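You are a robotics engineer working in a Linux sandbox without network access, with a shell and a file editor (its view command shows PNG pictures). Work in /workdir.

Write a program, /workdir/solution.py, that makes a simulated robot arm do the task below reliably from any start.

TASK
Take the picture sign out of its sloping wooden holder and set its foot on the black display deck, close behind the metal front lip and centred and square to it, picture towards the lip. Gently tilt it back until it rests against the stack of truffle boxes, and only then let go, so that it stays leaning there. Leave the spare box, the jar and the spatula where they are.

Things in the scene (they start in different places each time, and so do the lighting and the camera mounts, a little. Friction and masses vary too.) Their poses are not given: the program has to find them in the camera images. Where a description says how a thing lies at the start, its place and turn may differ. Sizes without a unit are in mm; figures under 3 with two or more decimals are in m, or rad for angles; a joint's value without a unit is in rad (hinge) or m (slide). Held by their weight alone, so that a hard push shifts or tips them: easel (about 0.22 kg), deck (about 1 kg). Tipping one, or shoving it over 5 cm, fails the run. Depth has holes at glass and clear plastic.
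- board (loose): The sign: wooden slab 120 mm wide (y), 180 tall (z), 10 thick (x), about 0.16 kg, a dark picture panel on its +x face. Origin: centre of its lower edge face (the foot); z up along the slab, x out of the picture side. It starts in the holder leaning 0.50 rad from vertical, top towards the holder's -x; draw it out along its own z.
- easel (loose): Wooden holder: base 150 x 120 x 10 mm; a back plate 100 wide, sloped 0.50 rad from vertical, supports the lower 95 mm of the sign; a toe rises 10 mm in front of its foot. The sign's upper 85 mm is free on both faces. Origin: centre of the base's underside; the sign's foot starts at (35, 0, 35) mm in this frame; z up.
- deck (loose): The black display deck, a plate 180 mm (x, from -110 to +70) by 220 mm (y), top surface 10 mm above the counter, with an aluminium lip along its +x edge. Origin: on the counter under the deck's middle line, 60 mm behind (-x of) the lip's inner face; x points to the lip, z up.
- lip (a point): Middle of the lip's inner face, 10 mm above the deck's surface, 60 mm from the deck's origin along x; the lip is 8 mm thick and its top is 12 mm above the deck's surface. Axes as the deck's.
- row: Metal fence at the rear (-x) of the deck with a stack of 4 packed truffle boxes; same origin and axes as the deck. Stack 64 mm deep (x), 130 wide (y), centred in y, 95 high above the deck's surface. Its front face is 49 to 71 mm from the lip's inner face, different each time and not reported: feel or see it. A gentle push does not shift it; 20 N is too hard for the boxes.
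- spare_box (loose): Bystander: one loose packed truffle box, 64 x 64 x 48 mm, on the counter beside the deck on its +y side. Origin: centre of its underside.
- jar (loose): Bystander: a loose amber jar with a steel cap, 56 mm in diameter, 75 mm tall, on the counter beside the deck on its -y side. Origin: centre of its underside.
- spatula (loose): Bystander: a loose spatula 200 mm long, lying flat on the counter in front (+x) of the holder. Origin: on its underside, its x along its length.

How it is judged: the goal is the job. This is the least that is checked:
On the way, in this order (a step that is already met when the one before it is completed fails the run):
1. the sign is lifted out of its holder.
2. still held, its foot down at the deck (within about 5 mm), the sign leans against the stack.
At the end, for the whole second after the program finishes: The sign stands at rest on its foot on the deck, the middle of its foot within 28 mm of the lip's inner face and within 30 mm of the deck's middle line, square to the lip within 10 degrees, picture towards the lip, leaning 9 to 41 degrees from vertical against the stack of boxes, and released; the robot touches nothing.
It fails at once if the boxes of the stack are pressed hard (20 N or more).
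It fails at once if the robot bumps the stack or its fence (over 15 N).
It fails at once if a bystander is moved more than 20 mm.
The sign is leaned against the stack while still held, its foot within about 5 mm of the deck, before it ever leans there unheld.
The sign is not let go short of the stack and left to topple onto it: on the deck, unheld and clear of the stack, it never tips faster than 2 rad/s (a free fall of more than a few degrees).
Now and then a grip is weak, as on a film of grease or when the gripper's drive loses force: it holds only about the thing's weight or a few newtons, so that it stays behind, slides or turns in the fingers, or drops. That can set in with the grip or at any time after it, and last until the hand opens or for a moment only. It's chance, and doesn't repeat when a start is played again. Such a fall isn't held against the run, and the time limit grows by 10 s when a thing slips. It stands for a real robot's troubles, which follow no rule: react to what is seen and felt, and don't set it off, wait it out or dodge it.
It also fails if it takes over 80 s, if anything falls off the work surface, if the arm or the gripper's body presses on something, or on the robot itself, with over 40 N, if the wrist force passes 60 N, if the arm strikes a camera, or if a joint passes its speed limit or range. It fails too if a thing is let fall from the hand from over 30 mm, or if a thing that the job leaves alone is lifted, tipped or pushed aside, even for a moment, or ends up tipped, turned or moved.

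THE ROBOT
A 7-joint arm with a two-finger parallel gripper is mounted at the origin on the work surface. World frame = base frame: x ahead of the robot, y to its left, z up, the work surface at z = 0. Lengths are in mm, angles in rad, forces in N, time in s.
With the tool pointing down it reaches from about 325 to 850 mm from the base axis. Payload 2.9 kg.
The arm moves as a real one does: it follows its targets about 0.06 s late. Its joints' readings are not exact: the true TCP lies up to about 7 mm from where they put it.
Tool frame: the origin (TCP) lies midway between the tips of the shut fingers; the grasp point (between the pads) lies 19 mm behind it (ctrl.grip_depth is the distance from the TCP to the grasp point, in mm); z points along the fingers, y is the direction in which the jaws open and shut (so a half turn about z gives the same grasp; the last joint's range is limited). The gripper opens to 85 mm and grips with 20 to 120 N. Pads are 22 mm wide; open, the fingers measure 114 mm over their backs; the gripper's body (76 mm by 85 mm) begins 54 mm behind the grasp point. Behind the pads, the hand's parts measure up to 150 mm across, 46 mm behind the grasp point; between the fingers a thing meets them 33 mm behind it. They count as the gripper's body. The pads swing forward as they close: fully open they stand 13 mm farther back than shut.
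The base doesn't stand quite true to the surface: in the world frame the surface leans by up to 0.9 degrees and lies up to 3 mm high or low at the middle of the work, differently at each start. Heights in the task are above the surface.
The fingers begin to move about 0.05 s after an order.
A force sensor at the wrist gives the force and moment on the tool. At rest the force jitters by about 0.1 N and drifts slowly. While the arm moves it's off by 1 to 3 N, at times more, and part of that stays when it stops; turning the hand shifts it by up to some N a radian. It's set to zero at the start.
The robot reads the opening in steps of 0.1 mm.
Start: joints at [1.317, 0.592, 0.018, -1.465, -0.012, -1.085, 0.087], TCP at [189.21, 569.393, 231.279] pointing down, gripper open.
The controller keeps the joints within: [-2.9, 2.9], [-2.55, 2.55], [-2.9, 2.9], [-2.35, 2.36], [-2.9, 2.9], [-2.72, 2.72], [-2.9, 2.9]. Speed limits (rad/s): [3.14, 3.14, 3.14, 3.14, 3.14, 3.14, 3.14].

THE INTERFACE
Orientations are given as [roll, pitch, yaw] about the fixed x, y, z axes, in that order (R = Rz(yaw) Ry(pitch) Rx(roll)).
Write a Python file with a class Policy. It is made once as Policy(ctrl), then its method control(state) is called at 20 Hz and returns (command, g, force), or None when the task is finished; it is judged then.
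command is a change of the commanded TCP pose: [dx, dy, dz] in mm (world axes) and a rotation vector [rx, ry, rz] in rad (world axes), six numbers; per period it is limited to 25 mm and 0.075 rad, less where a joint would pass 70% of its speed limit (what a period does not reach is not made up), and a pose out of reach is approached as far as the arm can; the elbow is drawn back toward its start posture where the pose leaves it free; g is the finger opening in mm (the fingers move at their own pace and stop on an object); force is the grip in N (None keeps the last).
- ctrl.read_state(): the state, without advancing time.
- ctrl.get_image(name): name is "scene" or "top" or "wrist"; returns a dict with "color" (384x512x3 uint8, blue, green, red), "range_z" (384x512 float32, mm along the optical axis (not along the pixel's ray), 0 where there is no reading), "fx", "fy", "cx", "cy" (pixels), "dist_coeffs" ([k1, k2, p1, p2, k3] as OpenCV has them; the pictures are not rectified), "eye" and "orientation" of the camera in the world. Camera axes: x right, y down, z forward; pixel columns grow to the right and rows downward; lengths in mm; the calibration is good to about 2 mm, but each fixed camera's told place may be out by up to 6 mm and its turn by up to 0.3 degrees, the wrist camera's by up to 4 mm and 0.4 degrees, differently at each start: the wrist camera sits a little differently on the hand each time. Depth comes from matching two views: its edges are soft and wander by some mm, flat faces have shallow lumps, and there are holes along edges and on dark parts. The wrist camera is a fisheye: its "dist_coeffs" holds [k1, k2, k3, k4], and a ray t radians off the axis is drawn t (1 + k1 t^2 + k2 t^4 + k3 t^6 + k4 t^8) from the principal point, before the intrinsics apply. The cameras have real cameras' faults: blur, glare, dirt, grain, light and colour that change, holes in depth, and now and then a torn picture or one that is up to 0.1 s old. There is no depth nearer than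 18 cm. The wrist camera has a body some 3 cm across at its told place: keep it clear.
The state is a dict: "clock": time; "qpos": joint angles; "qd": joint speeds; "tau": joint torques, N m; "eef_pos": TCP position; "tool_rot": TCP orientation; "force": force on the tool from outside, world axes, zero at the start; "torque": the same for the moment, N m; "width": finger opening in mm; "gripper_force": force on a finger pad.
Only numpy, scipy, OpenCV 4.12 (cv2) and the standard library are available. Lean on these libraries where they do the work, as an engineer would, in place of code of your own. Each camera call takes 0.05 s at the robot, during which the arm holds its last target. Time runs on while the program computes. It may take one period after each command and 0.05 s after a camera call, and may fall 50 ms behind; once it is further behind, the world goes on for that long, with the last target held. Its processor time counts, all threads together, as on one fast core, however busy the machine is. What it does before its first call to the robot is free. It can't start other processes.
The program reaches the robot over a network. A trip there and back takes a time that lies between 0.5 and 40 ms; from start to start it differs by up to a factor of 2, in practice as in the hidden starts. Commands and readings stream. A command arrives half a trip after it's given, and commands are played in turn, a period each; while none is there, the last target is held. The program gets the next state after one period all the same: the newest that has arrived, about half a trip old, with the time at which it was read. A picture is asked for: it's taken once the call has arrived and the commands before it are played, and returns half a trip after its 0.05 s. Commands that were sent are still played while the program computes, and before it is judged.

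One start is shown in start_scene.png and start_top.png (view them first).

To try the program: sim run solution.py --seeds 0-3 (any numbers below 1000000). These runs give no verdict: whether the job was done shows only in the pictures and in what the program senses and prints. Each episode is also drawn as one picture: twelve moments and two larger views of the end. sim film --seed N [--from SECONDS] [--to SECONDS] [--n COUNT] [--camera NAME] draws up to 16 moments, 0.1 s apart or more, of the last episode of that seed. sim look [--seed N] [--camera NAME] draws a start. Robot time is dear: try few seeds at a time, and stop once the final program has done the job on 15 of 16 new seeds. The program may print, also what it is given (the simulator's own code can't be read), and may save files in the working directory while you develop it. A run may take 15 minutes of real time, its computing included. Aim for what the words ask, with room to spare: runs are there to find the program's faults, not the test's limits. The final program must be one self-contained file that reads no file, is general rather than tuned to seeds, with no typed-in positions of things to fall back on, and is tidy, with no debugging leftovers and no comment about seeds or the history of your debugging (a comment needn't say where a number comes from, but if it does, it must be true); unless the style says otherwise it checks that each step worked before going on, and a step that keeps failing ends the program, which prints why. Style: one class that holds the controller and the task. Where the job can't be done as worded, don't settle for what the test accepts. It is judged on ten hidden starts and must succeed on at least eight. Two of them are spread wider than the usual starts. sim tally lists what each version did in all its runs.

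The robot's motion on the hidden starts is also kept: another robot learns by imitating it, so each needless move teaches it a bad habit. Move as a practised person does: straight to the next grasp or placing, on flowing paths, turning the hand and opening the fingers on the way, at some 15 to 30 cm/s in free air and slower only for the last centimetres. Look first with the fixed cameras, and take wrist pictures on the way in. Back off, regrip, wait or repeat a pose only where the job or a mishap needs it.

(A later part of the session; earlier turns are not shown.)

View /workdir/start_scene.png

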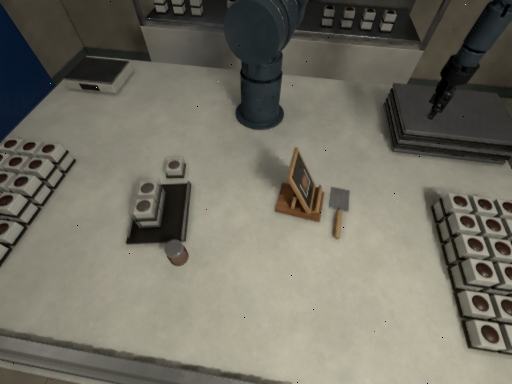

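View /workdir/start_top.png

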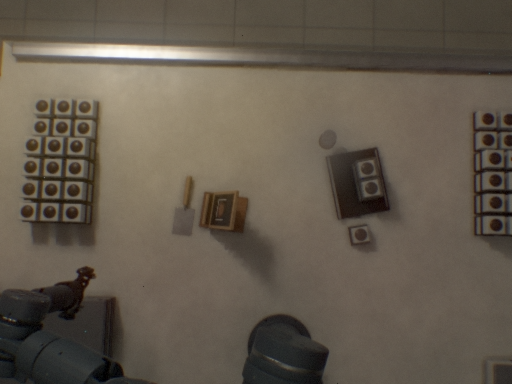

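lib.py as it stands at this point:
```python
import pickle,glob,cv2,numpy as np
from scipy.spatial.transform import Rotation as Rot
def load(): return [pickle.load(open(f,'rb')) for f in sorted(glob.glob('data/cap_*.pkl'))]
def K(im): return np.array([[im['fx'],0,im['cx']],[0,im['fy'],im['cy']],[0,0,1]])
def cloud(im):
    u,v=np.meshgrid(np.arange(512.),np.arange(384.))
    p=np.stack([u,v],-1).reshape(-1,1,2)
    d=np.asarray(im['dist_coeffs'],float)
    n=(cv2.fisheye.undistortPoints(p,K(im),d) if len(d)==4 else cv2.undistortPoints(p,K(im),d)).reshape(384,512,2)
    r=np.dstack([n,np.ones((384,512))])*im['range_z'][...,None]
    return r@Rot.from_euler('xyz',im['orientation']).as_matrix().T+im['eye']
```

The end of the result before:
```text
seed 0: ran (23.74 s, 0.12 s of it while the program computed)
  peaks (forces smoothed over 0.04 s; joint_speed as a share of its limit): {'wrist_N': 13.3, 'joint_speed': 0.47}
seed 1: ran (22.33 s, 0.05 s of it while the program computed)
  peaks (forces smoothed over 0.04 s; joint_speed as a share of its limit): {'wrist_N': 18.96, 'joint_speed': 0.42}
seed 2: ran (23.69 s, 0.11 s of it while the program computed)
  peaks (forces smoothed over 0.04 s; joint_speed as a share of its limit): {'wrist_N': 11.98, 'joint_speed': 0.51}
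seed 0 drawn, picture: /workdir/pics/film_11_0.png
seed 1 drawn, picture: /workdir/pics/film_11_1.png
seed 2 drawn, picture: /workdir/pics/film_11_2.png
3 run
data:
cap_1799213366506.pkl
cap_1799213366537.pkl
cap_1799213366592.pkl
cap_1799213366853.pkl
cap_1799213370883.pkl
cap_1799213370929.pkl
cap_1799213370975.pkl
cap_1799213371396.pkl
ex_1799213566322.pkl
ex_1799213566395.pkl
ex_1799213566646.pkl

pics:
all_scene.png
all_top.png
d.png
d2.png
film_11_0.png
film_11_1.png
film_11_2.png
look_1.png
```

```bash
cd /workdir; cat > v3.py <<'E'
from lib import *
import sys
for k,f in enumerate(sorted(glob.glob('data/ex_*.pkl'))):
    log,pics,info=pickle.load(open(f,'rb')); print(info)
    ims=[]
    for tag,n,im,st,q in pics:
        if n!='wrist':continue
        c=im['color'].copy();cv2.putText(c,tag,(5,20),0,.7,(0,255,0),2);ims.append(c)
    ims+= [ims[0]*0]*(20-len(ims))
    cv2.imwrite(f'pics/w{k}.png',np.vstack([np.hstack(ims[i:i+4]) for i in range(0,20,4)]))
E
python3 v3.py
```

View /workdir/pics/film_11_0.png

View /workdir/pics/w0.png

View /workdir/pics/w1.png

```text
{'foot': array([700.60321118, -30.51044101,  34.1893965 ]), 'yaw': np.float64(1.6658906198887766), 'deck': (np.float64(585.0), np.float64(280.0), np.float64(1.1519173063162575)), 'pl': array([-0.00304963,  0.01151472,  1.67729726])}
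{'foot': array([ 562.57014116, -117.67280245,   33.44689873]), 'yaw': np.float64(1.1787930389751853), 'deck': (np.float64(480.0), np.float64(180.0), np.float64(1.2566370614359172)), 'pl': array([ 0.00397175,  0.01362275, -2.18446367])}
{'foot': array([563.87850351, 247.10392547,  35.56047756]), 'yaw': np.float64(1.3943217416507756), 'deck': (np.float64(550.0), np.float64(-175.0), np.float64(1.7802358370342162)), 'pl': array([-1.30257943e-02,  2.99977466e-03,  7.16418688e+00])}
```

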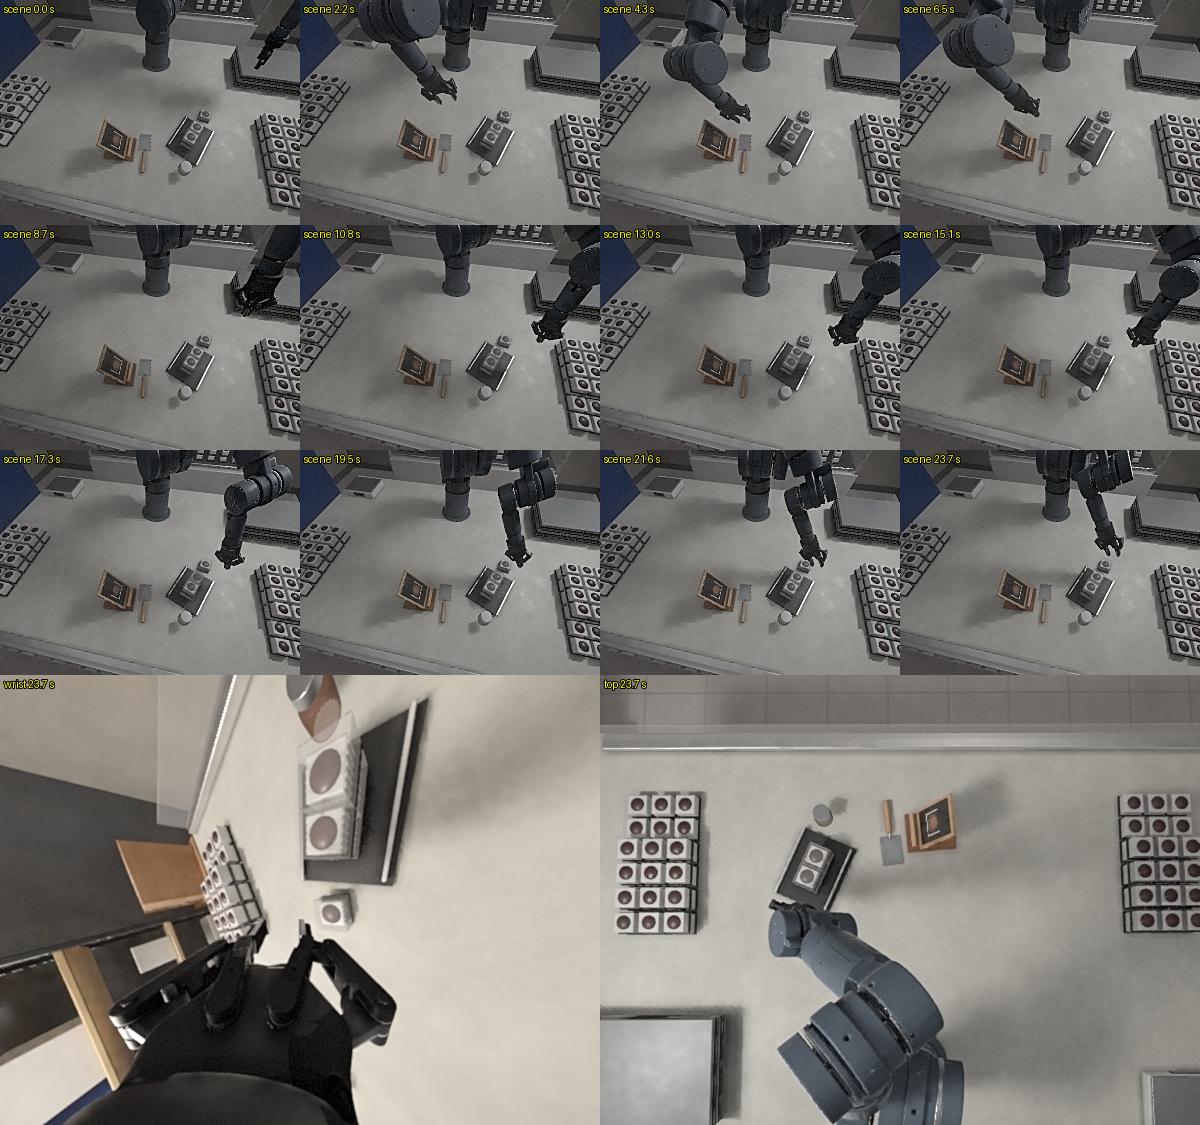

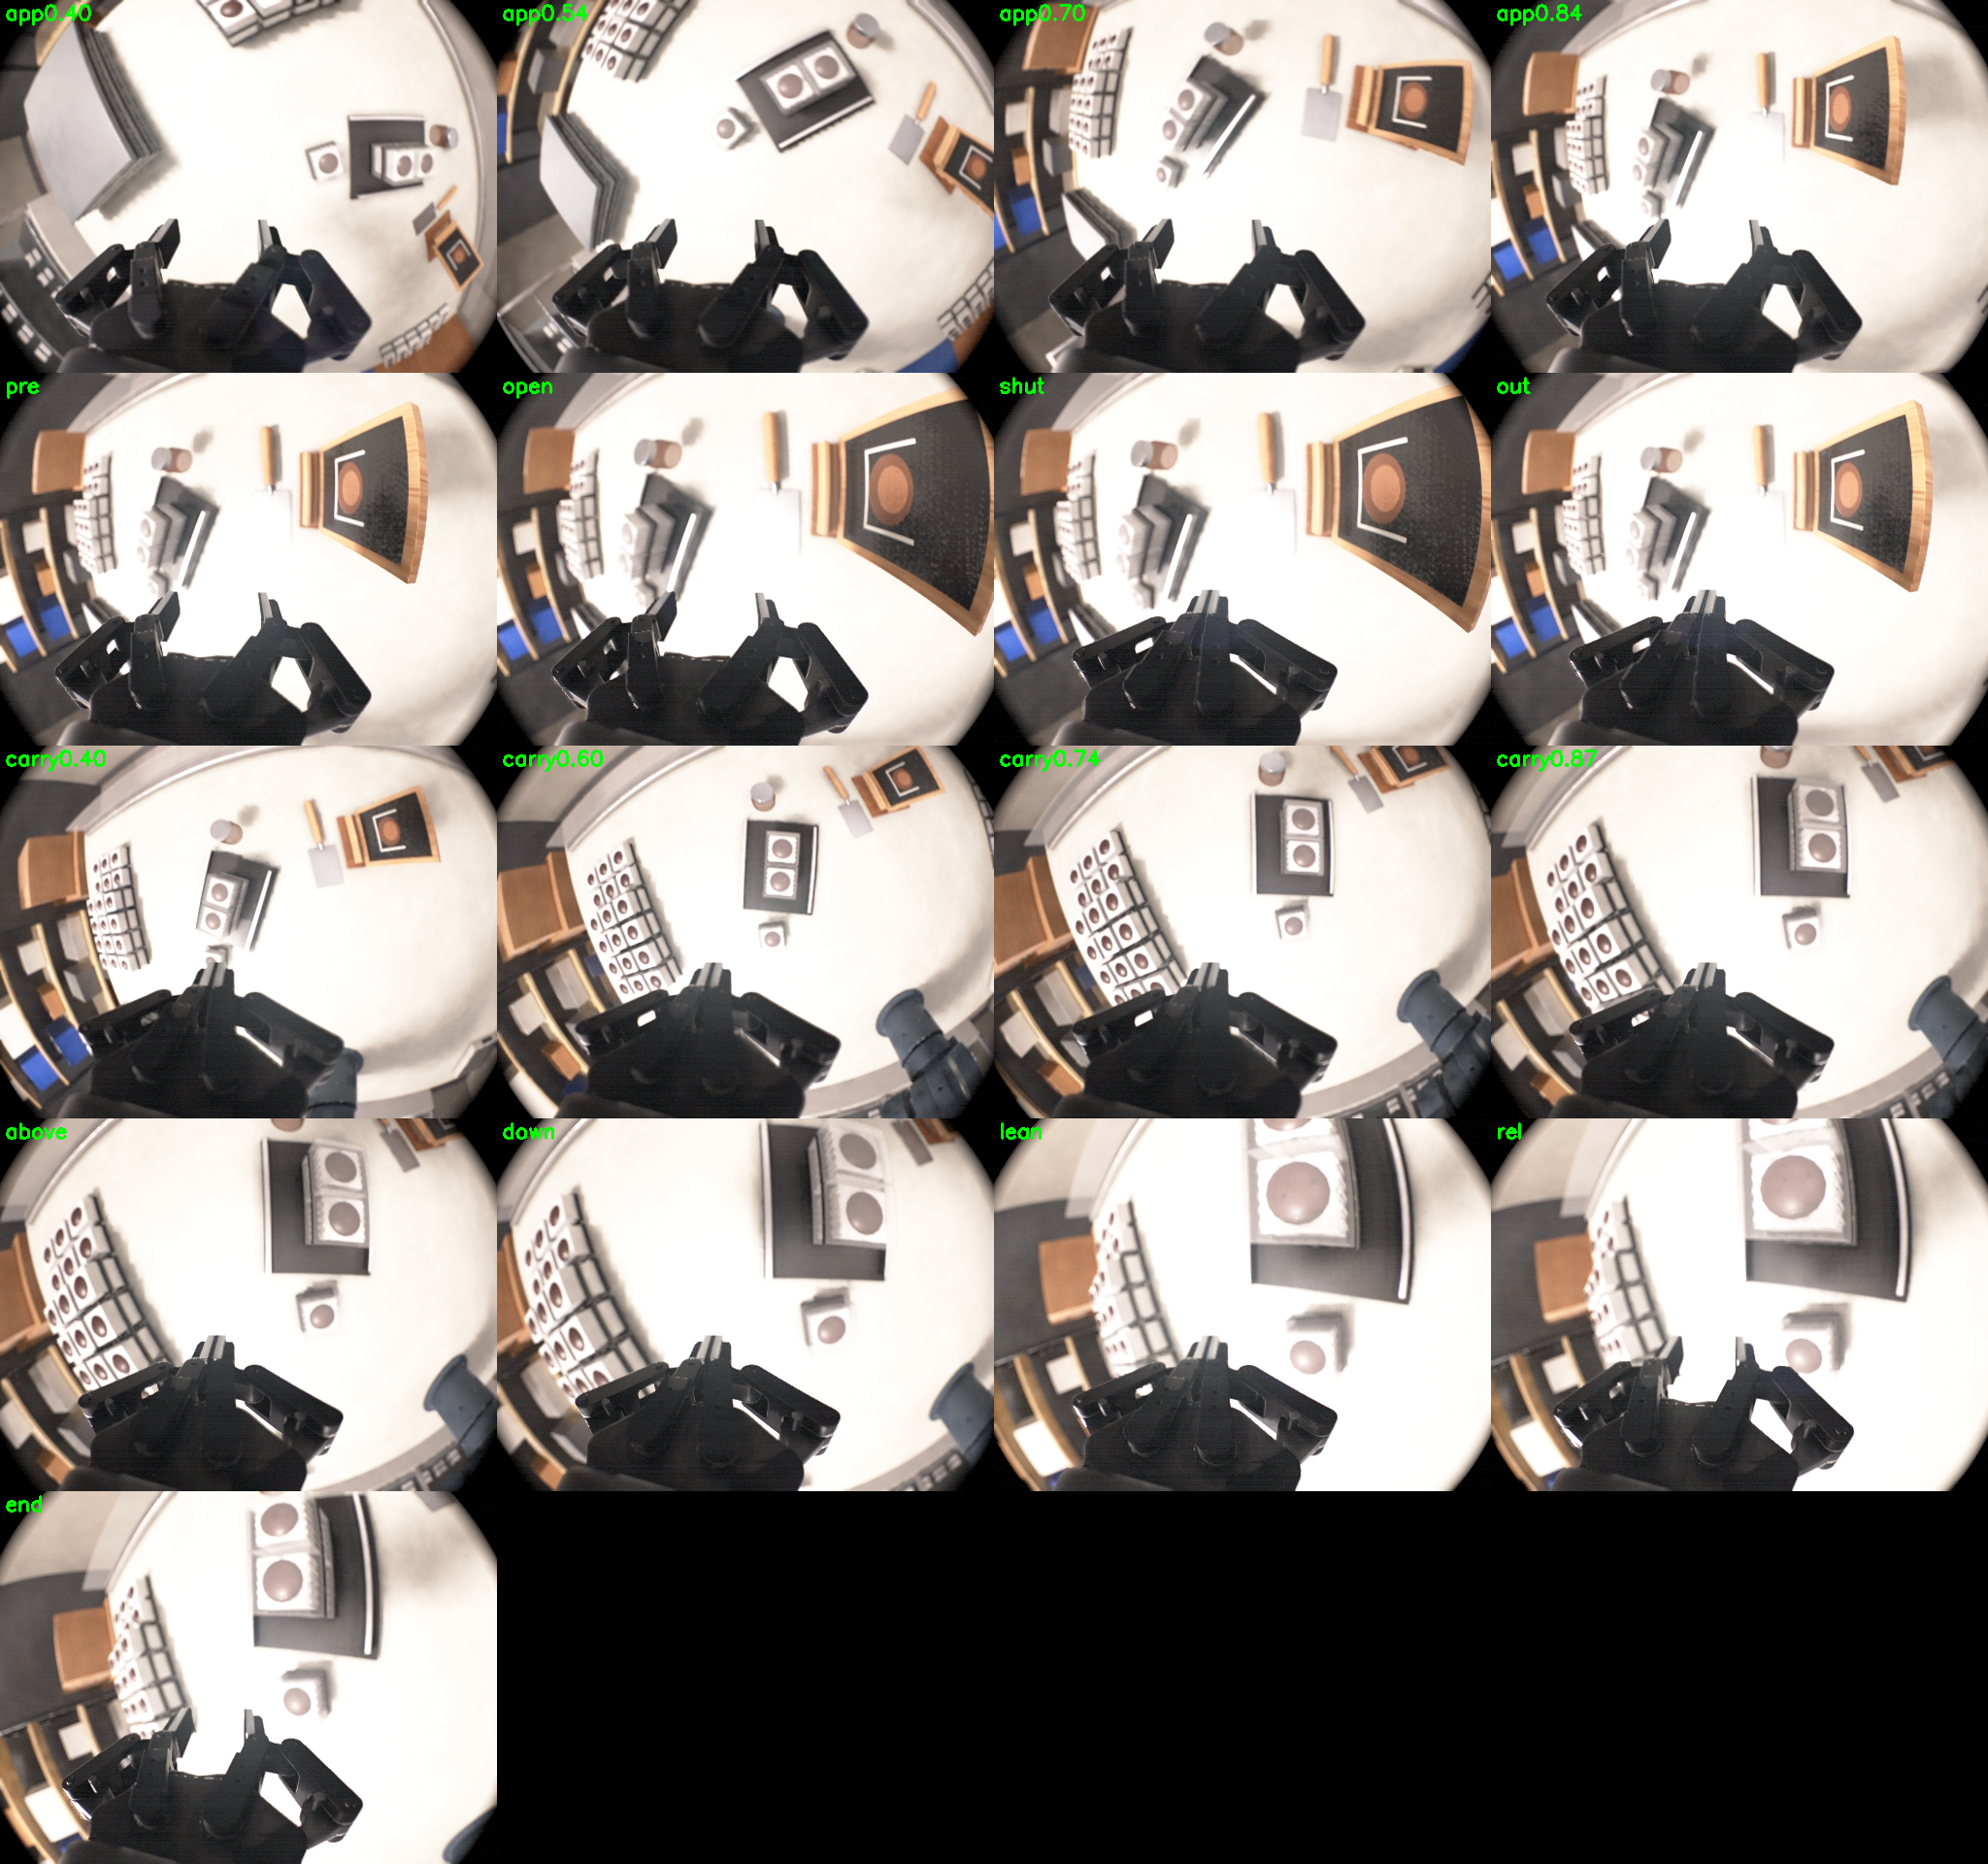

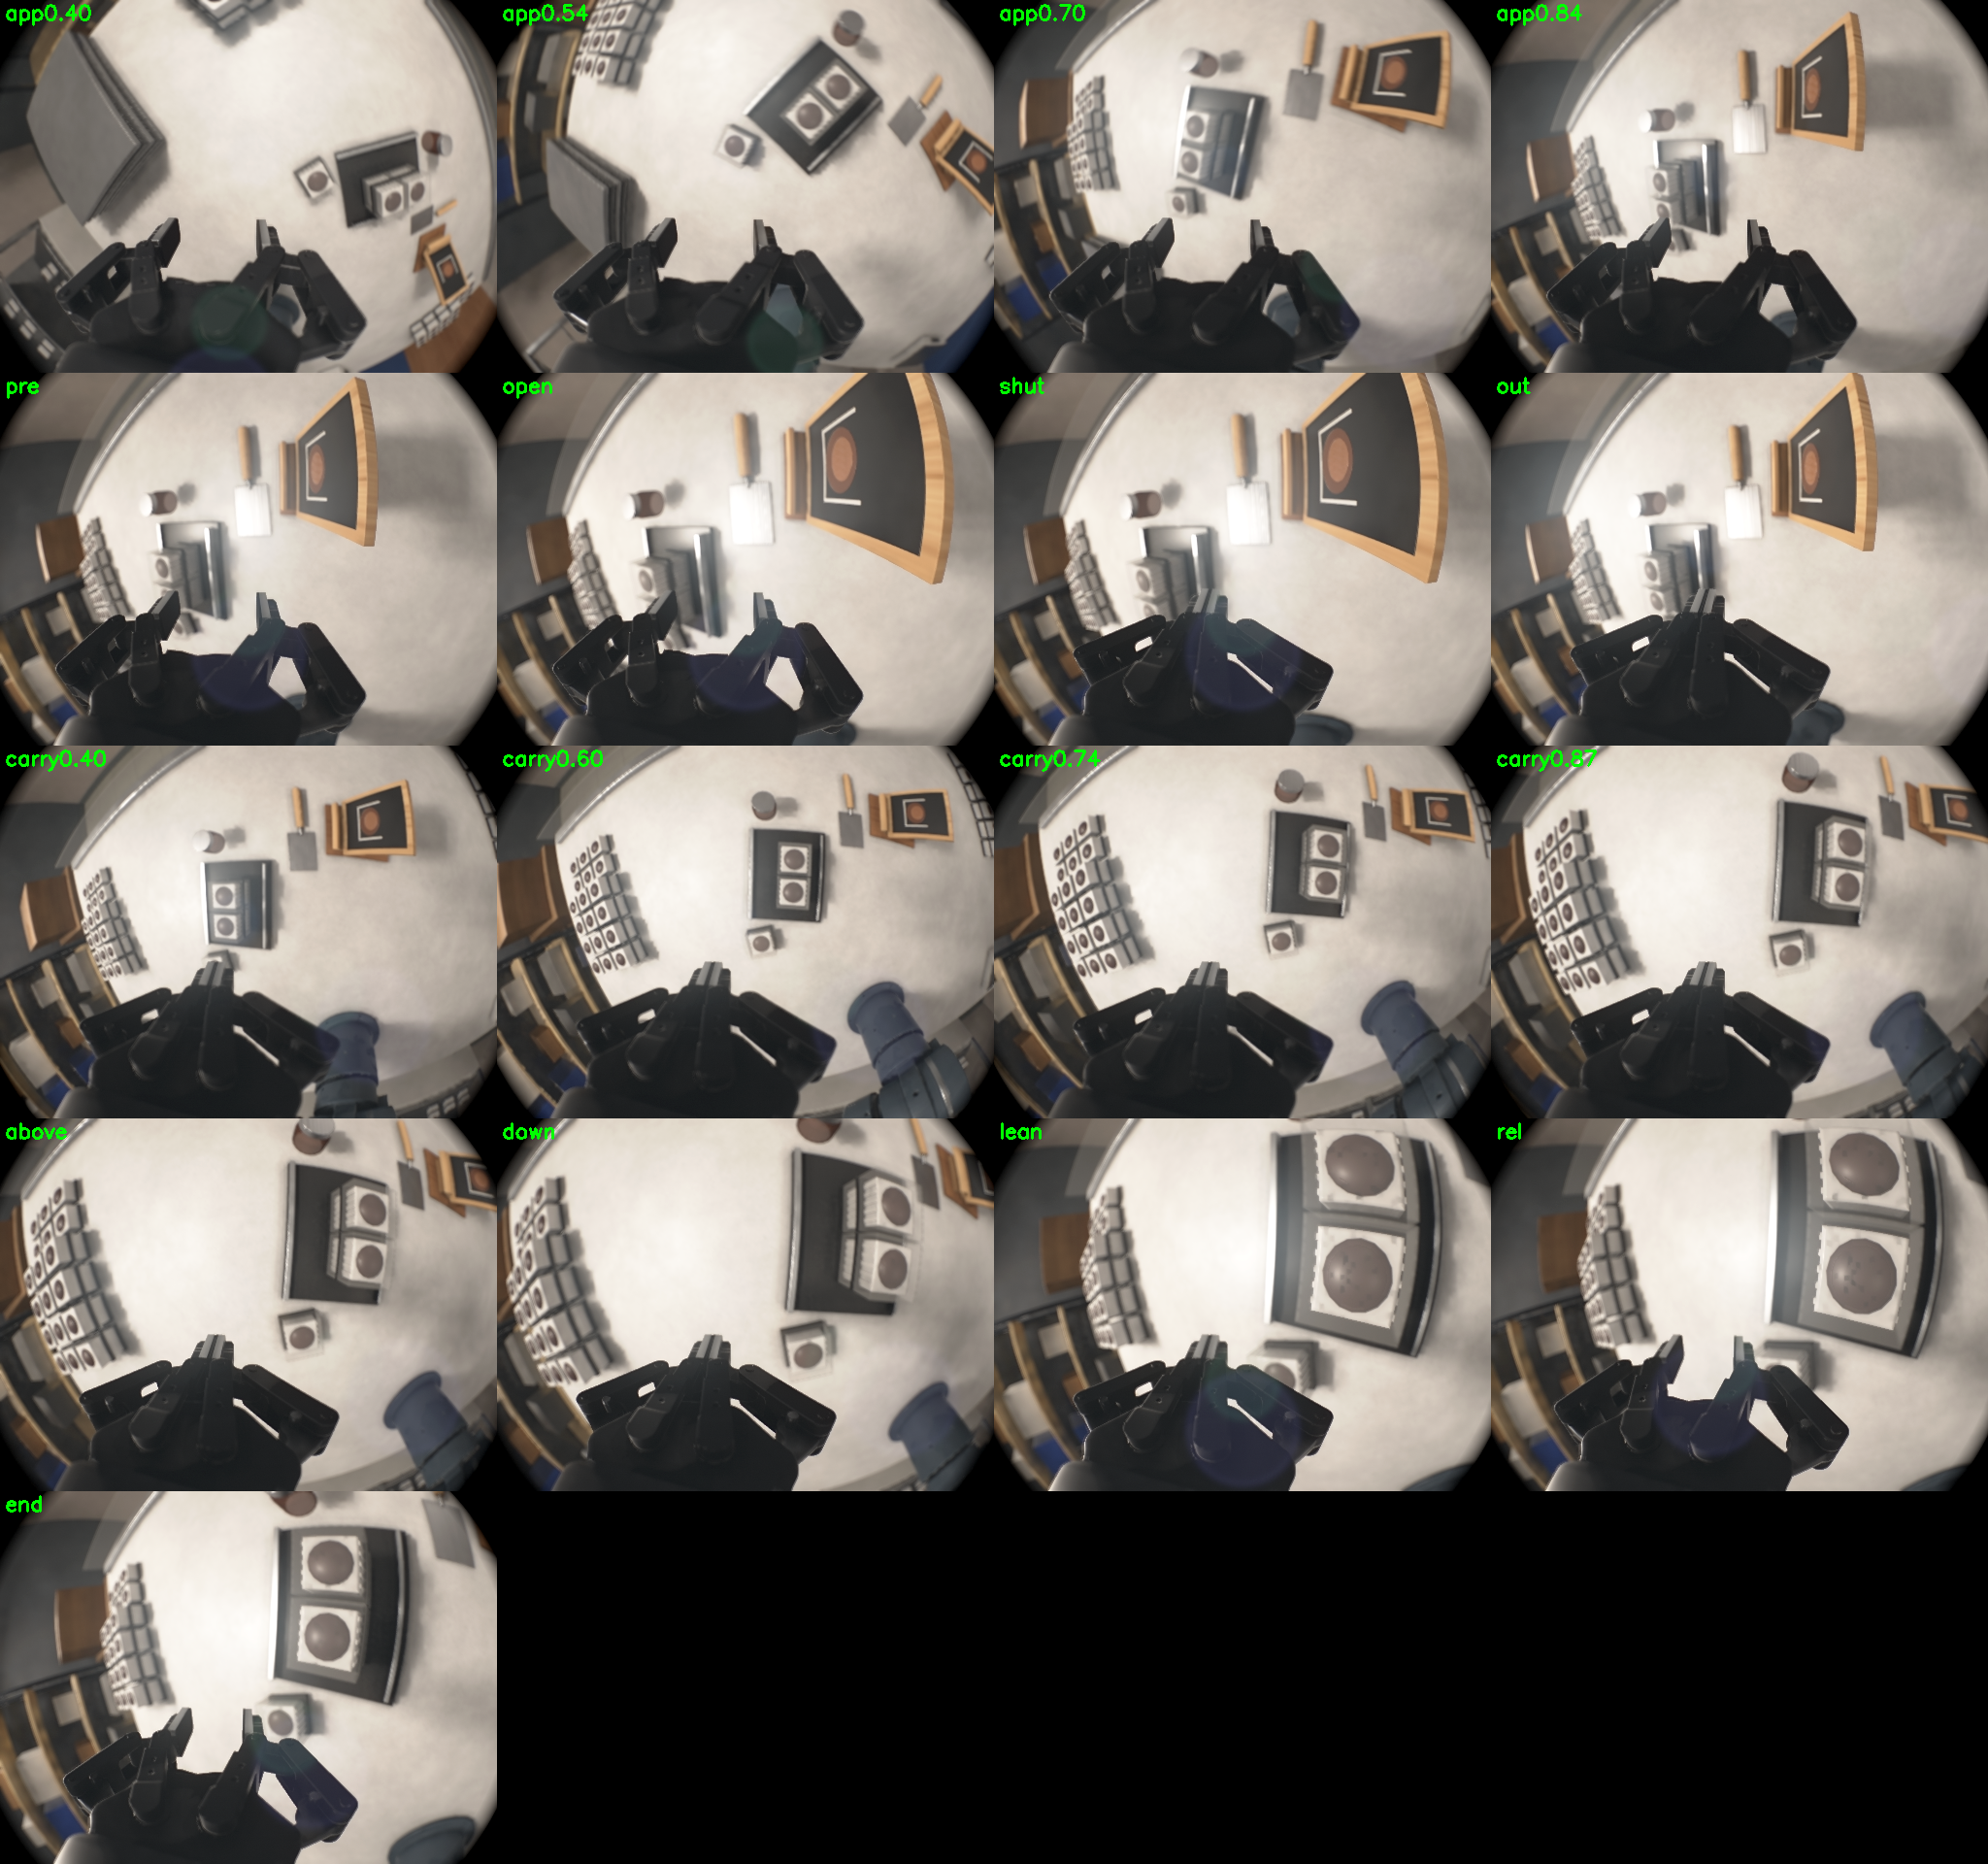

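```bash
cd /workdir; cat > v4.py <<'E'
from lib import *
np.set_printoptions(precision=2,suppress=True,linewidth=200)
f=sorted(glob.glob('data/ex_*.pkl'))[2]
log,pics,info=pickle.load(open(f,'rb'))
pq=log[0][1]
for i,(st,q,tag,g) in enumerate(log):
    if i<190 and i%2==0 or i%8==0: print(i,'%.3f'%st['clock'],tag,'%.1f'%np.linalg.norm(q[:3]-pq[:3]),st['eef_pos']-pq[:3],st['force'],st['torque'],st['width'],round(st['gripper_force'],1),st['qpos'] if i%16==0 else '')
    pq=q
for tag,n,im,st,q in pics:
    if n=='wrist':
        R=Rot.from_euler('xyz',st['tool_rot']);print(tag,st['clock'],R.inv().apply(im['eye']-st['eef_pos']),(R.inv()*Rot.from_euler('xyz',im['orientation'])).as_euler('xyz'))
E
python3 v4.py
```

```text
0 0.000 app 0.0 [-0.    0.   -0.21] [0. 0. 0.] [ 0.   -0.01  0.  ] 85.422 0.0 [ 1.32  0.59  0.02 -1.47 -0.01 -1.08  0.09]
2 0.250 app 1.0 [ 0.12  0.16 -0.63] [ 0.16 -0.02 -0.61] [-0.01 -0.01  0.01] 79.902 0.0 
4 0.350 app 1.9 [-0.1   1.5  -1.82] [-0.09  0.24  0.11] [-0.01  0.01 -0.  ] 66.24 0.0 
6 0.450 app 3.0 [-1.24  3.44 -2.3 ] [-0.23  0.56  0.13] [ 0.02 -0.01 -0.  ] 60.03 0.0 
8 0.550 app 4.9 [-3.5   4.77 -2.44] [0.16 1.24 0.56] [-0.    0.01 -0.  ] 60.03 0.0 
10 0.650 app 7.5 [-4.89  8.33 -1.66] [-0.68  0.64 -1.68] [ 0.01  0.04 -0.  ] 60.03 0.0 
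12 0.750 app 10.6 [-4.34 13.41  0.94] [ 0.26  2.28 -1.74] [0.09 0.   0.01] 60.03 0.0 
14 0.850 app 14.1 [-6.35 13.8   0.04] [-1.74 -0.11 -1.  ] [0.02 0.01 0.  ] 60.03 0.0 
16 0.950 app 17.5 [-8.84 15.39  0.02] [-0.44  0.6  -0.26] [ 0.02 -0.01  0.  ] 60.03 0.0 [ 1.21  0.51 -0.03 -1.51  0.08 -1.11  0.07]
18 1.050 app 20.6 [-11.78  17.27   1.09] [-2.79  0.11  1.74] [ 0.01 -0.03 -0.  ] 60.03 0.0 
20 1.150 app 23.1 [-14.89  18.09   2.36] [-3.4  -1.15 -2.78] [-0.04 -0.05 -0.  ] 60.03 0.0 
22 1.308 app 24.8 [-20.15  24.59   4.37] [-9.88 10.7   1.72] [ 0.73  0.54 -0.01] 60.03 0.0 
24 1.408 app 25.4 [-19.34  23.27   3.21] [ 2.32 -1.63 -1.29] [-0.28 -0.26 -0.01] 60.03 0.0 
26 1.508 app 25.0 [-18.29  21.35   5.58] [-1.73 -0.85  0.27] [-0.23 -0.13 -0.01] 60.03 0.0 
28 1.658 app 23.6 [-8.27  6.06  8.24] [  0.99 -10.75  -2.84] [-1.13 -0.37 -0.01] 60.03 0.0 
30 1.758 app 21.3 [-19.02  25.11  13.12] [-3.7   0.64  0.38] [-0.11 -0.12 -0.06] 60.03 0.0 
32 1.858 app 18.3 [-19.29  15.71  11.04] [-3.74  0.5   3.83] [-0.33 -0.    0.  ] 60.03 0.0 [ 0.45  0.43 -0.2  -1.64  0.52 -1.1  -0.17]
34 1.958 app 14.9 [-17.06  11.24  10.08] [-3.09 -1.09 -2.38] [-0.42 -0.02 -0.03] 60.03 0.0 
36 2.108 app 11.4 [-10.14  -3.76   6.77] [-4.32 -7.33 -3.83] [-0.99  0.06 -0.03] 60.03 0.0 
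38 2.208 app 8.2 [-11.76   6.37  11.99] [-2.14  2.68 -1.04] [-0.28  0.02 -0.04] 60.03 0.0 
40 2.308 app 5.6 [-8.79  0.04 10.69] [-3.02 -0.62 -0.4 ] [-0.43  0.09 -0.03] 60.03 0.0 
42 2.408 app 3.8 [-6.1  -2.5   9.69] [-4.73 -2.05 -1.42] [-0.51  0.15 -0.02] 60.03 0.0 
44 2.558 app 2.7 [-2.17 -0.02  7.6 ] [-5.53  1.41 -2.13] [-0.34  0.2   0.03] 60.03 0.0 
46 2.658 app 1.8 [ 2.4  -0.47  6.67] [-4.67 -1.02 -1.19] [-0.49  0.16 -0.02] 60.03 0.0 
48 2.758 app 0.9 [3.47 0.42 4.63] [-4.99 -0.78 -0.5 ] [-0.43  0.13 -0.03] 60.03 0.0 [ 0.11  0.56 -0.12 -1.62  0.69 -0.99 -0.22]
50 2.858 app 0.0 [1.99 2.02 1.89] [-4.57 -0.14 -2.59] [-0.45  0.15 -0.01] 60.03 0.0 
52 2.958 app 0.0 [1.42 2.68 0.09] [-5.54 -0.5  -1.38] [-0.41  0.12 -0.02] 60.03 0.0 
54 3.058 app 0.0 [ 0.6   1.26 -2.01] [-4.41 -0.89 -1.56] [-0.44  0.13 -0.02] 60.03 0.0 
56 3.208 in 2.1 [-0.34  0.41 -3.07] [-4.15 -0.68 -2.7 ] [-0.45  0.14 -0.01] 60.03 0.0 
58 3.308 in 4.2 [ 0.61 -1.64  1.88] [-4.84 -0.44 -1.28] [-0.43  0.12 -0.02] 60.03 0.0 
60 3.408 in 5.5 [ 0.99 -2.28  6.27] [-4.15 -0.91 -1.59] [-0.44  0.15 -0.01] 60.03 0.0 
62 3.508 in 6.1 [ 2.32 -3.22 11.87] [-5.51 -0.19 -0.13] [-0.37  0.12 -0.03] 60.03 0.0 
64 3.608 in 5.9 [ 1.89 -5.05 10.43] [-4.55 -0.88 -3.06] [-0.46  0.14 -0.02] 60.03 0.0 [ 0.08  0.57 -0.04 -1.67  0.66 -0.89 -0.2 ]
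66 3.708 in 4.9 [ 0.89 -4.24  6.73] [-4.51 -0.19 -2.31] [-0.42  0.14 -0.01] 60.03 0.0 
68 3.808 in 3.2 [ 0.31 -3.5   3.27] [-4.52 -0.66 -2.18] [-0.44  0.14 -0.02] 60.03 0.0 
70 3.908 in 0.7 [ 0.21 -1.8   0.7 ] [-5.55 -0.3  -2.15] [-0.45  0.12 -0.03] 60.03 0.0 
72 4.008 in 0.0 [ 0.07  1.14 -1.07] [-5.08  0.12 -2.68] [-0.43  0.14 -0.02] 60.03 0.0 
74 4.108 close 0.0 [-0.13  3.28 -1.2 ] [-3.95  0.12 -1.8 ] [-0.39  0.13 -0.02] 60.03 0.0 
76 4.267 close 0.0 [-0.25  2.19 -2.06] [-4.25 -0.49 -1.32] [-0.42  0.12 -0.02] 54.096 0.0 
78 4.367 close 0.0 [-0.67  1.16 -3.33] [-4.66 -0.54 -1.81] [-0.46  0.14 -0.02] 39.33 0.0 
80 4.467 close 0.0 [-0.29  0.94 -2.19] [-4.61 -0.26 -2.  ] [-0.43  0.13 -0.02] 24.287999999999997 0.0 [ 0.06  0.61  0.03 -1.7   0.67 -0.81 -0.2 ]
82 4.567 close 0.0 [ 0.39  1.02 -0.47] [-4.9   1.14  9.08] [ 1.63 -0.53  0.36] 9.798 40.9 
84 4.667 close 0.0 [0.83 0.78 0.27] [-4.87  0.25 -1.03] [-0.09 -0.01  0.07] 9.521999999999998 39.3 
86 4.767 close 0.0 [0.77 0.41 0.33] [-4.47  0.77 -1.84] [-0.28 -0.01 -0.01] 9.521999999999998 39.1 
88 4.867 close 0.0 [0.77 0.41 0.32] [-4.29  0.24 -1.3 ] [-0.25 -0.02  0.01] 9.521999999999998 39.2 
90 4.967 close 0.0 [0.78 0.39 0.33] [-4.61  0.44 -1.73] [-0.25 -0.04 -0.  ] 9.521999999999998 39.2 
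92 5.067 close 0.0 [0.78 0.39 0.34] [-4.37  0.31 -1.74] [-0.26 -0.04 -0.01] 9.521999999999998 39.1 
94 5.167 out 0.6 [0.78 0.35 0.35] [-4.42  0.65 -2.12] [-0.27 -0.05 -0.01] 9.521999999999998 39.1 
96 5.317 out 2.5 [ 0.82  1.09 -1.4 ] [-4.49  0.51 -3.03] [-0.5   0.09 -0.01] 9.521999999999998 38.8 [ 0.04  0.6   0.06 -1.71  0.64 -0.8  -0.18]
98 5.417 out 3.8 [ 2.13  1.33 -4.33] [-4.87  0.03 -5.25] [-0.6   0.21  0.02] 9.521999999999998 38.8 
100 5.517 out 4.5 [ 3.86  0.96 -5.05] [-3.71 -0.29 -3.19] [-0.69  0.08 -0.07] 9.521999999999998 38.8 
102 5.617 out 4.7 [ 0.8   2.27 -4.91] [-5.06  0.62 -4.13] [-0.68  0.21 -0.01] 9.521999999999998 38.8 
104 5.717 out 4.2 [-0.98  2.74 -4.77] [-5.18 -0.42 -4.85] [-0.7   0.18 -0.03] 9.521999999999998 38.8 
106 5.817 out 3.2 [-2.31  2.99 -4.26] [-5.79 -0.25 -4.86] [-0.7   0.25  0.02] 9.521999999999998 38.8 
108 5.917 out 1.6 [-0.37  2.39 -1.88] [-5.22 -0.08 -3.96] [-0.68  0.16 -0.02] 9.521999999999998 38.8 
110 6.017 out 0.0 [0.46 0.87 0.43] [-4.73  0.01 -3.67] [-0.69  0.18 -0.01] 9.521999999999998 38.8 
112 6.117 out 0.0 [ 0.56 -0.66  0.87] [-4.54 -0.08 -3.9 ] [-0.7   0.19 -0.02] 9.521999999999998 38.8 [-0.01  0.52  0.07 -1.7   0.6  -0.89 -0.15]
114 6.217 out 0.0 [ 0.71 -1.74  0.73] [-4.97 -0.44 -3.52] [-0.75  0.18 -0.03] 9.521999999999998 38.8 
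116 6.367 carry 1.4 [0.77 0.14 0.18] [-5.05 -0.31 -4.46] [-0.69  0.18 -0.01] 9.521999999999998 38.8 
118 6.467 carry 3.1 [ 1.28  1.38 -2.75] [-4.74  0.13 -4.78] [-0.69  0.21 -0.01] 9.521999999999998 38.8 
120 6.567 carry 4.6 [ 0.28  2.21 -5.18] [-4.63  0.35 -4.11] [-0.7   0.15 -0.03] 9.521999999999998 38.8 
122 6.667 carry 6.0 [-0.57  3.75 -6.05] [-5.3  -0.84 -3.76] [-0.72  0.19 -0.  ] 9.521999999999998 38.8 
124 6.767 carry 7.3 [ 0.77  5.75 -5.45] [-4.54 -0.68 -3.61] [-0.7   0.15 -0.04] 9.521999999999998 38.8 
126 6.867 carry 8.3 [ 1.03  8.27 -5.46] [-3.56  0.58 -4.22] [-0.68  0.17 -0.02] 9.521999999999998 38.8 
128 6.967 carry 9.2 [ 0.92 10.06 -5.82] [-6.11  0.87 -3.14] [-0.66  0.18 -0.  ] 9.521999999999998 38.8 [-0.05  0.46  0.07 -1.66  0.54 -1.01 -0.12]
130 7.067 carry 10.0 [ 0.91 10.61 -5.93] [-4.03 -0.97 -4.02] [-0.67  0.16 -0.01] 9.521999999999998 38.8 
132 7.167 carry 10.6 [ 0.86 11.59 -5.73] [-5.28  1.37 -4.22] [-0.64  0.16 -0.01] 9.521999999999998 38.8 
134 7.267 carry 11.0 [ 0.81 12.43 -5.35] [-4.39 -1.78 -4.08] [-0.63  0.13 -0.03] 9.521999999999998 38.7 
136 7.367 carry 11.2 [ 0.76 13.08 -4.83] [-5.77 -0.77 -2.53] [-0.6   0.11 -0.01] 9.521999999999998 38.7 
138 7.467 carry 11.2 [ 0.66 13.17 -4.21] [-3.22 -1.35 -1.59] [-0.58  0.1  -0.02] 9.521999999999998 38.7 
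140 7.567 carry 11.1 [ 0.47 12.44 -3.48] [-5.32 -1.18 -3.86] [-0.55  0.08 -0.  ] 9.521999999999998 38.7 
142 7.667 carry 10.7 [ 0.1  11.13 -2.44] [-4.64 -3.07 -3.46] [-0.53  0.07 -0.  ] 9.521999999999998 38.7 
144 7.817 carry 10.1 [0.77 4.18 2.53] [-4.41 -2.64 -0.96] [-0.69 -0.06 -0.06] 9.521999999999998 38.8 [-0.2   0.4   0.06 -1.42  0.3  -1.37 -0.2 ]
146 7.917 carry 9.3 [-0.62 12.65  1.77] [-5.6   0.28 -2.72] [-0.28  0.09  0.  ] 9.521999999999998 38.6 
148 8.017 carry 8.4 [0.06 9.74 5.27] [-4.48  0.44 -0.75] [-0.43  0.01 -0.02] 9.521999999999998 38.8 
150 8.117 carry 7.5 [0.14 8.94 6.28] [-3.55 -0.09 -2.25] [-0.38  0.04 -0.01] 9.521999999999998 38.7 
152 8.217 carry 6.6 [0.32 7.8  6.53] [-3.39  0.38 -3.74] [-0.34  0.03 -0.  ] 9.521999999999998 38.7 
154 8.317 carry 5.9 [-0.7   7.02  5.25] [-4.31 -1.19 -2.5 ] [-0.34 -0.02 -0.01] 9.521999999999998 38.7 
156 8.417 carry 5.6 [-2.5   7.19  5.24] [-4.62 -0.42 -1.46] [-0.25  0.18  0.03] 9.521999999999998 38.7 
158 8.567 carry 5.6 [3.81 4.99 5.6 ] [-3.66 -0.57 -3.07] [-0.25 -0.   -0.02] 9.521999999999998 38.8 
160 8.667 carry 5.9 [3.38 6.44 8.39] [-4.03  0.58 -2.05] [-0.14 -0.03 -0.01] 9.521999999999998 38.7 [-0.26  0.45  0.07 -1.36  0.1  -1.38 -0.4 ]
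162 8.767 carry 6.4 [1.85 3.15 7.82] [-2.96 -1.24 -2.42] [-0.26  0.03  0.  ] 9.521999999999998 38.7 
164 8.867 carry 7.0 [1.12 1.61 7.86] [-4.04 -1.41 -2.37] [-0.19 -0.01 -0.01] 9.521999999999998 38.7 
166 8.967 carry 7.6 [ 0.88 -0.63  8.51] [-3.58 -1.33 -2.41] [-0.19 -0.01 -0.01] 9.521999999999998 38.7 
168 9.117 carry 7.9 [-1.29 -3.3   4.16] [-4.91 -0.47 -3.64] [-0.15  0.15  0.01] 9.521999999999998 38.7 
170 9.217 carry 8.0 [ 1.76 -3.48 11.64] [-2.02 -0.39  0.67] [-0.15 -0.12 -0.02] 9.521999999999998 38.7 
172 9.317 carry 7.9 [ 1.01 -3.32 10.14] [-3.44 -0.49 -3.26] [-0.17  0.03 -0.  ] 9.521999999999998 38.7 
174 9.417 carry 7.4 [ 0.68 -3.66  9.28] [-3.73  0.11 -3.06] [-0.16 -0.01 -0.01] 9.521999999999998 38.7 
176 9.517 carry 6.6 [ 0.62 -4.24  8.33] [-3.86 -0.41 -2.34] [-0.16 -0.01 -0.01] 9.521999999999998 38.7 [-0.25  0.55  0.04 -1.54  0.08 -1.09 -0.46]
178 9.675 carry 5.5 [ 0.23 -4.42  7.66] [-3.12 -0.95 -0.94] [-0.19  0.05 -0.01] 9.521999999999998 38.7 
180 9.775 carry 4.1 [ 2.16 -3.52  7.3 ] [-3.21 -1.16 -1.79] [-0.16 -0.07 -0.01] 9.521999999999998 38.7 
182 9.875 carry 2.4 [ 0.33 -1.01  3.6 ] [-3.14 -0.49 -2.06] [-0.13  0.01 -0.01] 9.521999999999998 38.7 
184 9.975 carry 0.5 [ 0.13 -0.22  0.64] [-3.49 -0.41 -3.49] [-0.16 -0.01 -0.01] 9.521999999999998 38.7 
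186 10.075 carry 0.0 [ 0.4   0.15 -0.69] [-2.97 -0.61 -2.69] [-0.16 -0.01 -0.01] 9.521999999999998 38.7 
188 10.175 carry 0.0 [ 0.67  0.07 -0.24] [-2.91 -0.54 -1.66] [-0.16 -0.05 -0.01] 9.521999999999998 38.7 
192 10.525 low 1.3 [0.56 0.3  0.09] [-3.37 -0.62 -2.22] [-0.17 -0.03 -0.01] 9.521999999999998 38.7 [-0.23  0.6   0.03 -1.59  0.09 -1.   -0.46]
200 10.925 low 1.9 [0.86 0.25 3.2 ] [-2.95 -0.58 -2.47] [-0.15  0.   -0.02] 9.521999999999998 38.7 
208 11.325 down 0.5 [ 0.23  0.36 -0.11] [-3.19 -0.66 -2.64] [-0.16 -0.   -0.01] 9.521999999999998 38.7 [-0.22  0.62  0.03 -1.62  0.09 -0.95 -0.47]
216 11.725 down 0.5 [0.75 0.61 1.27] [-3.63 -1.04 -2.49] [-0.14  0.02 -0.01] 9.521999999999998 38.7 
224 12.125 down 0.5 [0.91 0.59 0.89] [-2.78 -0.79 -2.53] [-0.16 -0.02 -0.01] 9.521999999999998 38.7 [-0.22  0.63  0.03 -1.62  0.09 -0.93 -0.47]
232 12.525 down 0.0 [ 0.85 -0.15  1.15] [-5.17  0.47  9.12] [0.72 0.2  0.11] 9.521999999999998 40.8 
240 12.975 up 0.2 [ 0.8  -0.24 -0.06] [-4.75  0.86  8.48] [0.85 0.11 0.11] 9.521999999999998 40.9 [-0.22  0.64  0.03 -1.62  0.09 -0.93 -0.47]
248 13.375 up 0.2 [ 0.73 -0.16 -1.67] [-4.97  0.87  8.49] [0.73 0.11 0.1 ] 9.521999999999998 40.7 
256 13.775 up 0.0 [ 0.71 -0.21 -2.87] [-4.63  1.14  7.8 ] [0.79 0.06 0.1 ] 9.521999999999998 40.8 [-0.22  0.64  0.02 -1.62  0.1  -0.93 -0.47]
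264 14.175 tilt 0.7 [-1.44  1.58 -2.66] [-1.85 -0.21  1.42] [ 0.05 -0.47 -0.03] 9.521999999999998 39.2 
272 14.575 tilt 0.7 [ 0.16  0.88 -0.12] [-3.52  0.11 -2.68] [-0.25 -0.02  0.  ] 9.521999999999998 38.8 [-0.29  0.65  0.06 -1.58  0.12 -0.98 -0.52]
280 14.975 tilt 0.7 [0.56 0.88 0.39] [-3.16 -0.86 -2.43] [-0.3  -0.03 -0.01] 9.521999999999998 38.9 
288 15.375 tilt 0.7 [0.61 0.97 0.46] [-2.6  -1.42 -3.04] [-0.35 -0.04 -0.  ] 9.521999999999998 38.9 [-0.38  0.68  0.11 -1.52  0.16 -1.06 -0.58]
296 15.775 tilt 0.7 [0.61 0.98 0.49] [-3.12 -0.49 -3.92] [-0.41 -0.04 -0.01] 9.521999999999998 38.9 
304 16.175 tilt 0.7 [0.61 0.97 0.52] [-3.78 -0.45 -2.99] [-0.46 -0.06 -0.01] 9.521999999999998 38.9 [-0.46  0.72  0.16 -1.46  0.18 -1.14 -0.63]
312 16.575 tilt 0.7 [0.61 0.96 0.54] [-3.07 -0.58 -3.42] [-0.53 -0.07  0.  ] 9.521999999999998 38.9 
320 16.975 tilt 0.7 [0.61 0.95 0.56] [-3.47 -1.2  -3.2 ] [-0.58 -0.08 -0.  ] 9.521999999999998 38.9 [-0.53  0.76  0.2  -1.4   0.2  -1.22 -0.67]
328 17.375 tilt 0.7 [0.61 0.94 0.59] [-3.24 -1.43 -4.34] [-0.64 -0.08 -0.  ] 9.521999999999998 38.9 
336 17.775 tilt 0.7 [0.62 0.93 0.61] [-3.48 -0.95 -3.63] [-0.68 -0.1   0.01] 9.521999999999998 38.9 [-0.6   0.81  0.25 -1.33  0.21 -1.3  -0.69]
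344 18.175 tilt 0.7 [0.62 0.92 0.64] [-3.02 -1.28 -3.57] [-0.73 -0.1  -0.01] 9.521999999999998 38.9 
352 18.575 tilt 0.7 [0.47 2.67 1.22] [-4.81  4.04  1.41] [1.06 0.08 0.28] 9.521999999999998 40.9 [-0.66  0.87  0.31 -1.26  0.21 -1.39 -0.71]
360 18.975 tilt 0.7 [0.6  2.97 1.4 ] [-4.34  5.19  3.19] [1.42 0.2  0.11] 9.521999999999998 39.7 
368 19.375 hold 0.0 [0.71 2.8  1.67] [-6.    4.69 13.48] [2.92 0.62 0.13] 9.521999999999998 41.4 [-0.7   0.92  0.35 -1.2   0.21 -1.46 -0.71]
376 19.833 open 0.0 [1.18 1.07 0.44] [-3.02 -1.35 -2.61] [-0.56 -0.05  0.  ] 40.02 0.0 
384 20.283 away 4.5 [-0.14  3.86 -5.9 ] [-3.25 -0.91 -2.01] [-0.52 -0.06 -0.01] 40.02 0.0 [-0.71  0.92  0.36 -1.2   0.2  -1.45 -0.7 ]
392 20.683 away 5.3 [ 0.39  3.29 -5.24] [-3.76 -1.67 -1.18] [-0.53 -0.05  0.  ] 40.02 0.0 
app0.40 1.2083 [  81.65  -10.56 -135.14] [-0.3   0.02  1.51]
app0.54 1.6083 [  71.5    -8.67 -132.65] [-0.31  0.02  1.51]
app0.70 2.0583 [  67.24    4.22 -137.18] [-0.31  0.01  1.53]
app0.84 2.4583 [  70.77   19.2  -143.39] [-0.3   0.    1.56]
pre 3.1583 [  74.47   21.37 -141.78] [-0.29 -0.    1.57]
open 4.1667 [  74.45   21.12 -141.57] [-0.29  0.    1.57]
shut 5.2167 [  74.29   21.92 -141.  ] [-0.29  0.    1.57]
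out 6.3167 [  74.44   22.47 -141.74] [-0.29  0.    1.57]
carry0.40 7.7667 [  73.45   16.38 -132.99] [-0.29 -0.01  1.58]
carry0.60 8.5167 [  72.13   18.84 -141.82] [-0.3  -0.01  1.58]
carry0.74 9.0667 [  75.06   20.13 -148.28] [-0.29 -0.    1.57]
carry0.87 9.575 [  74.44   21.93 -148.01] [-0.29  0.    1.57]
above 10.375 [  74.33   21.96 -141.12] [-0.29  0.    1.57]
down 12.675 [  74.28   21.93 -141.02] [-0.29  0.    1.57]
lean 19.4833 [  74.07   22.07 -141.02] [-0.29 -0.    1.57]
rel 20.1333 [  74.56   21.87 -141.67] [-0.29  0.    1.57]
end 20.9833 [  74.24   21.97 -140.07] [-0.29  0.    1.57]
```

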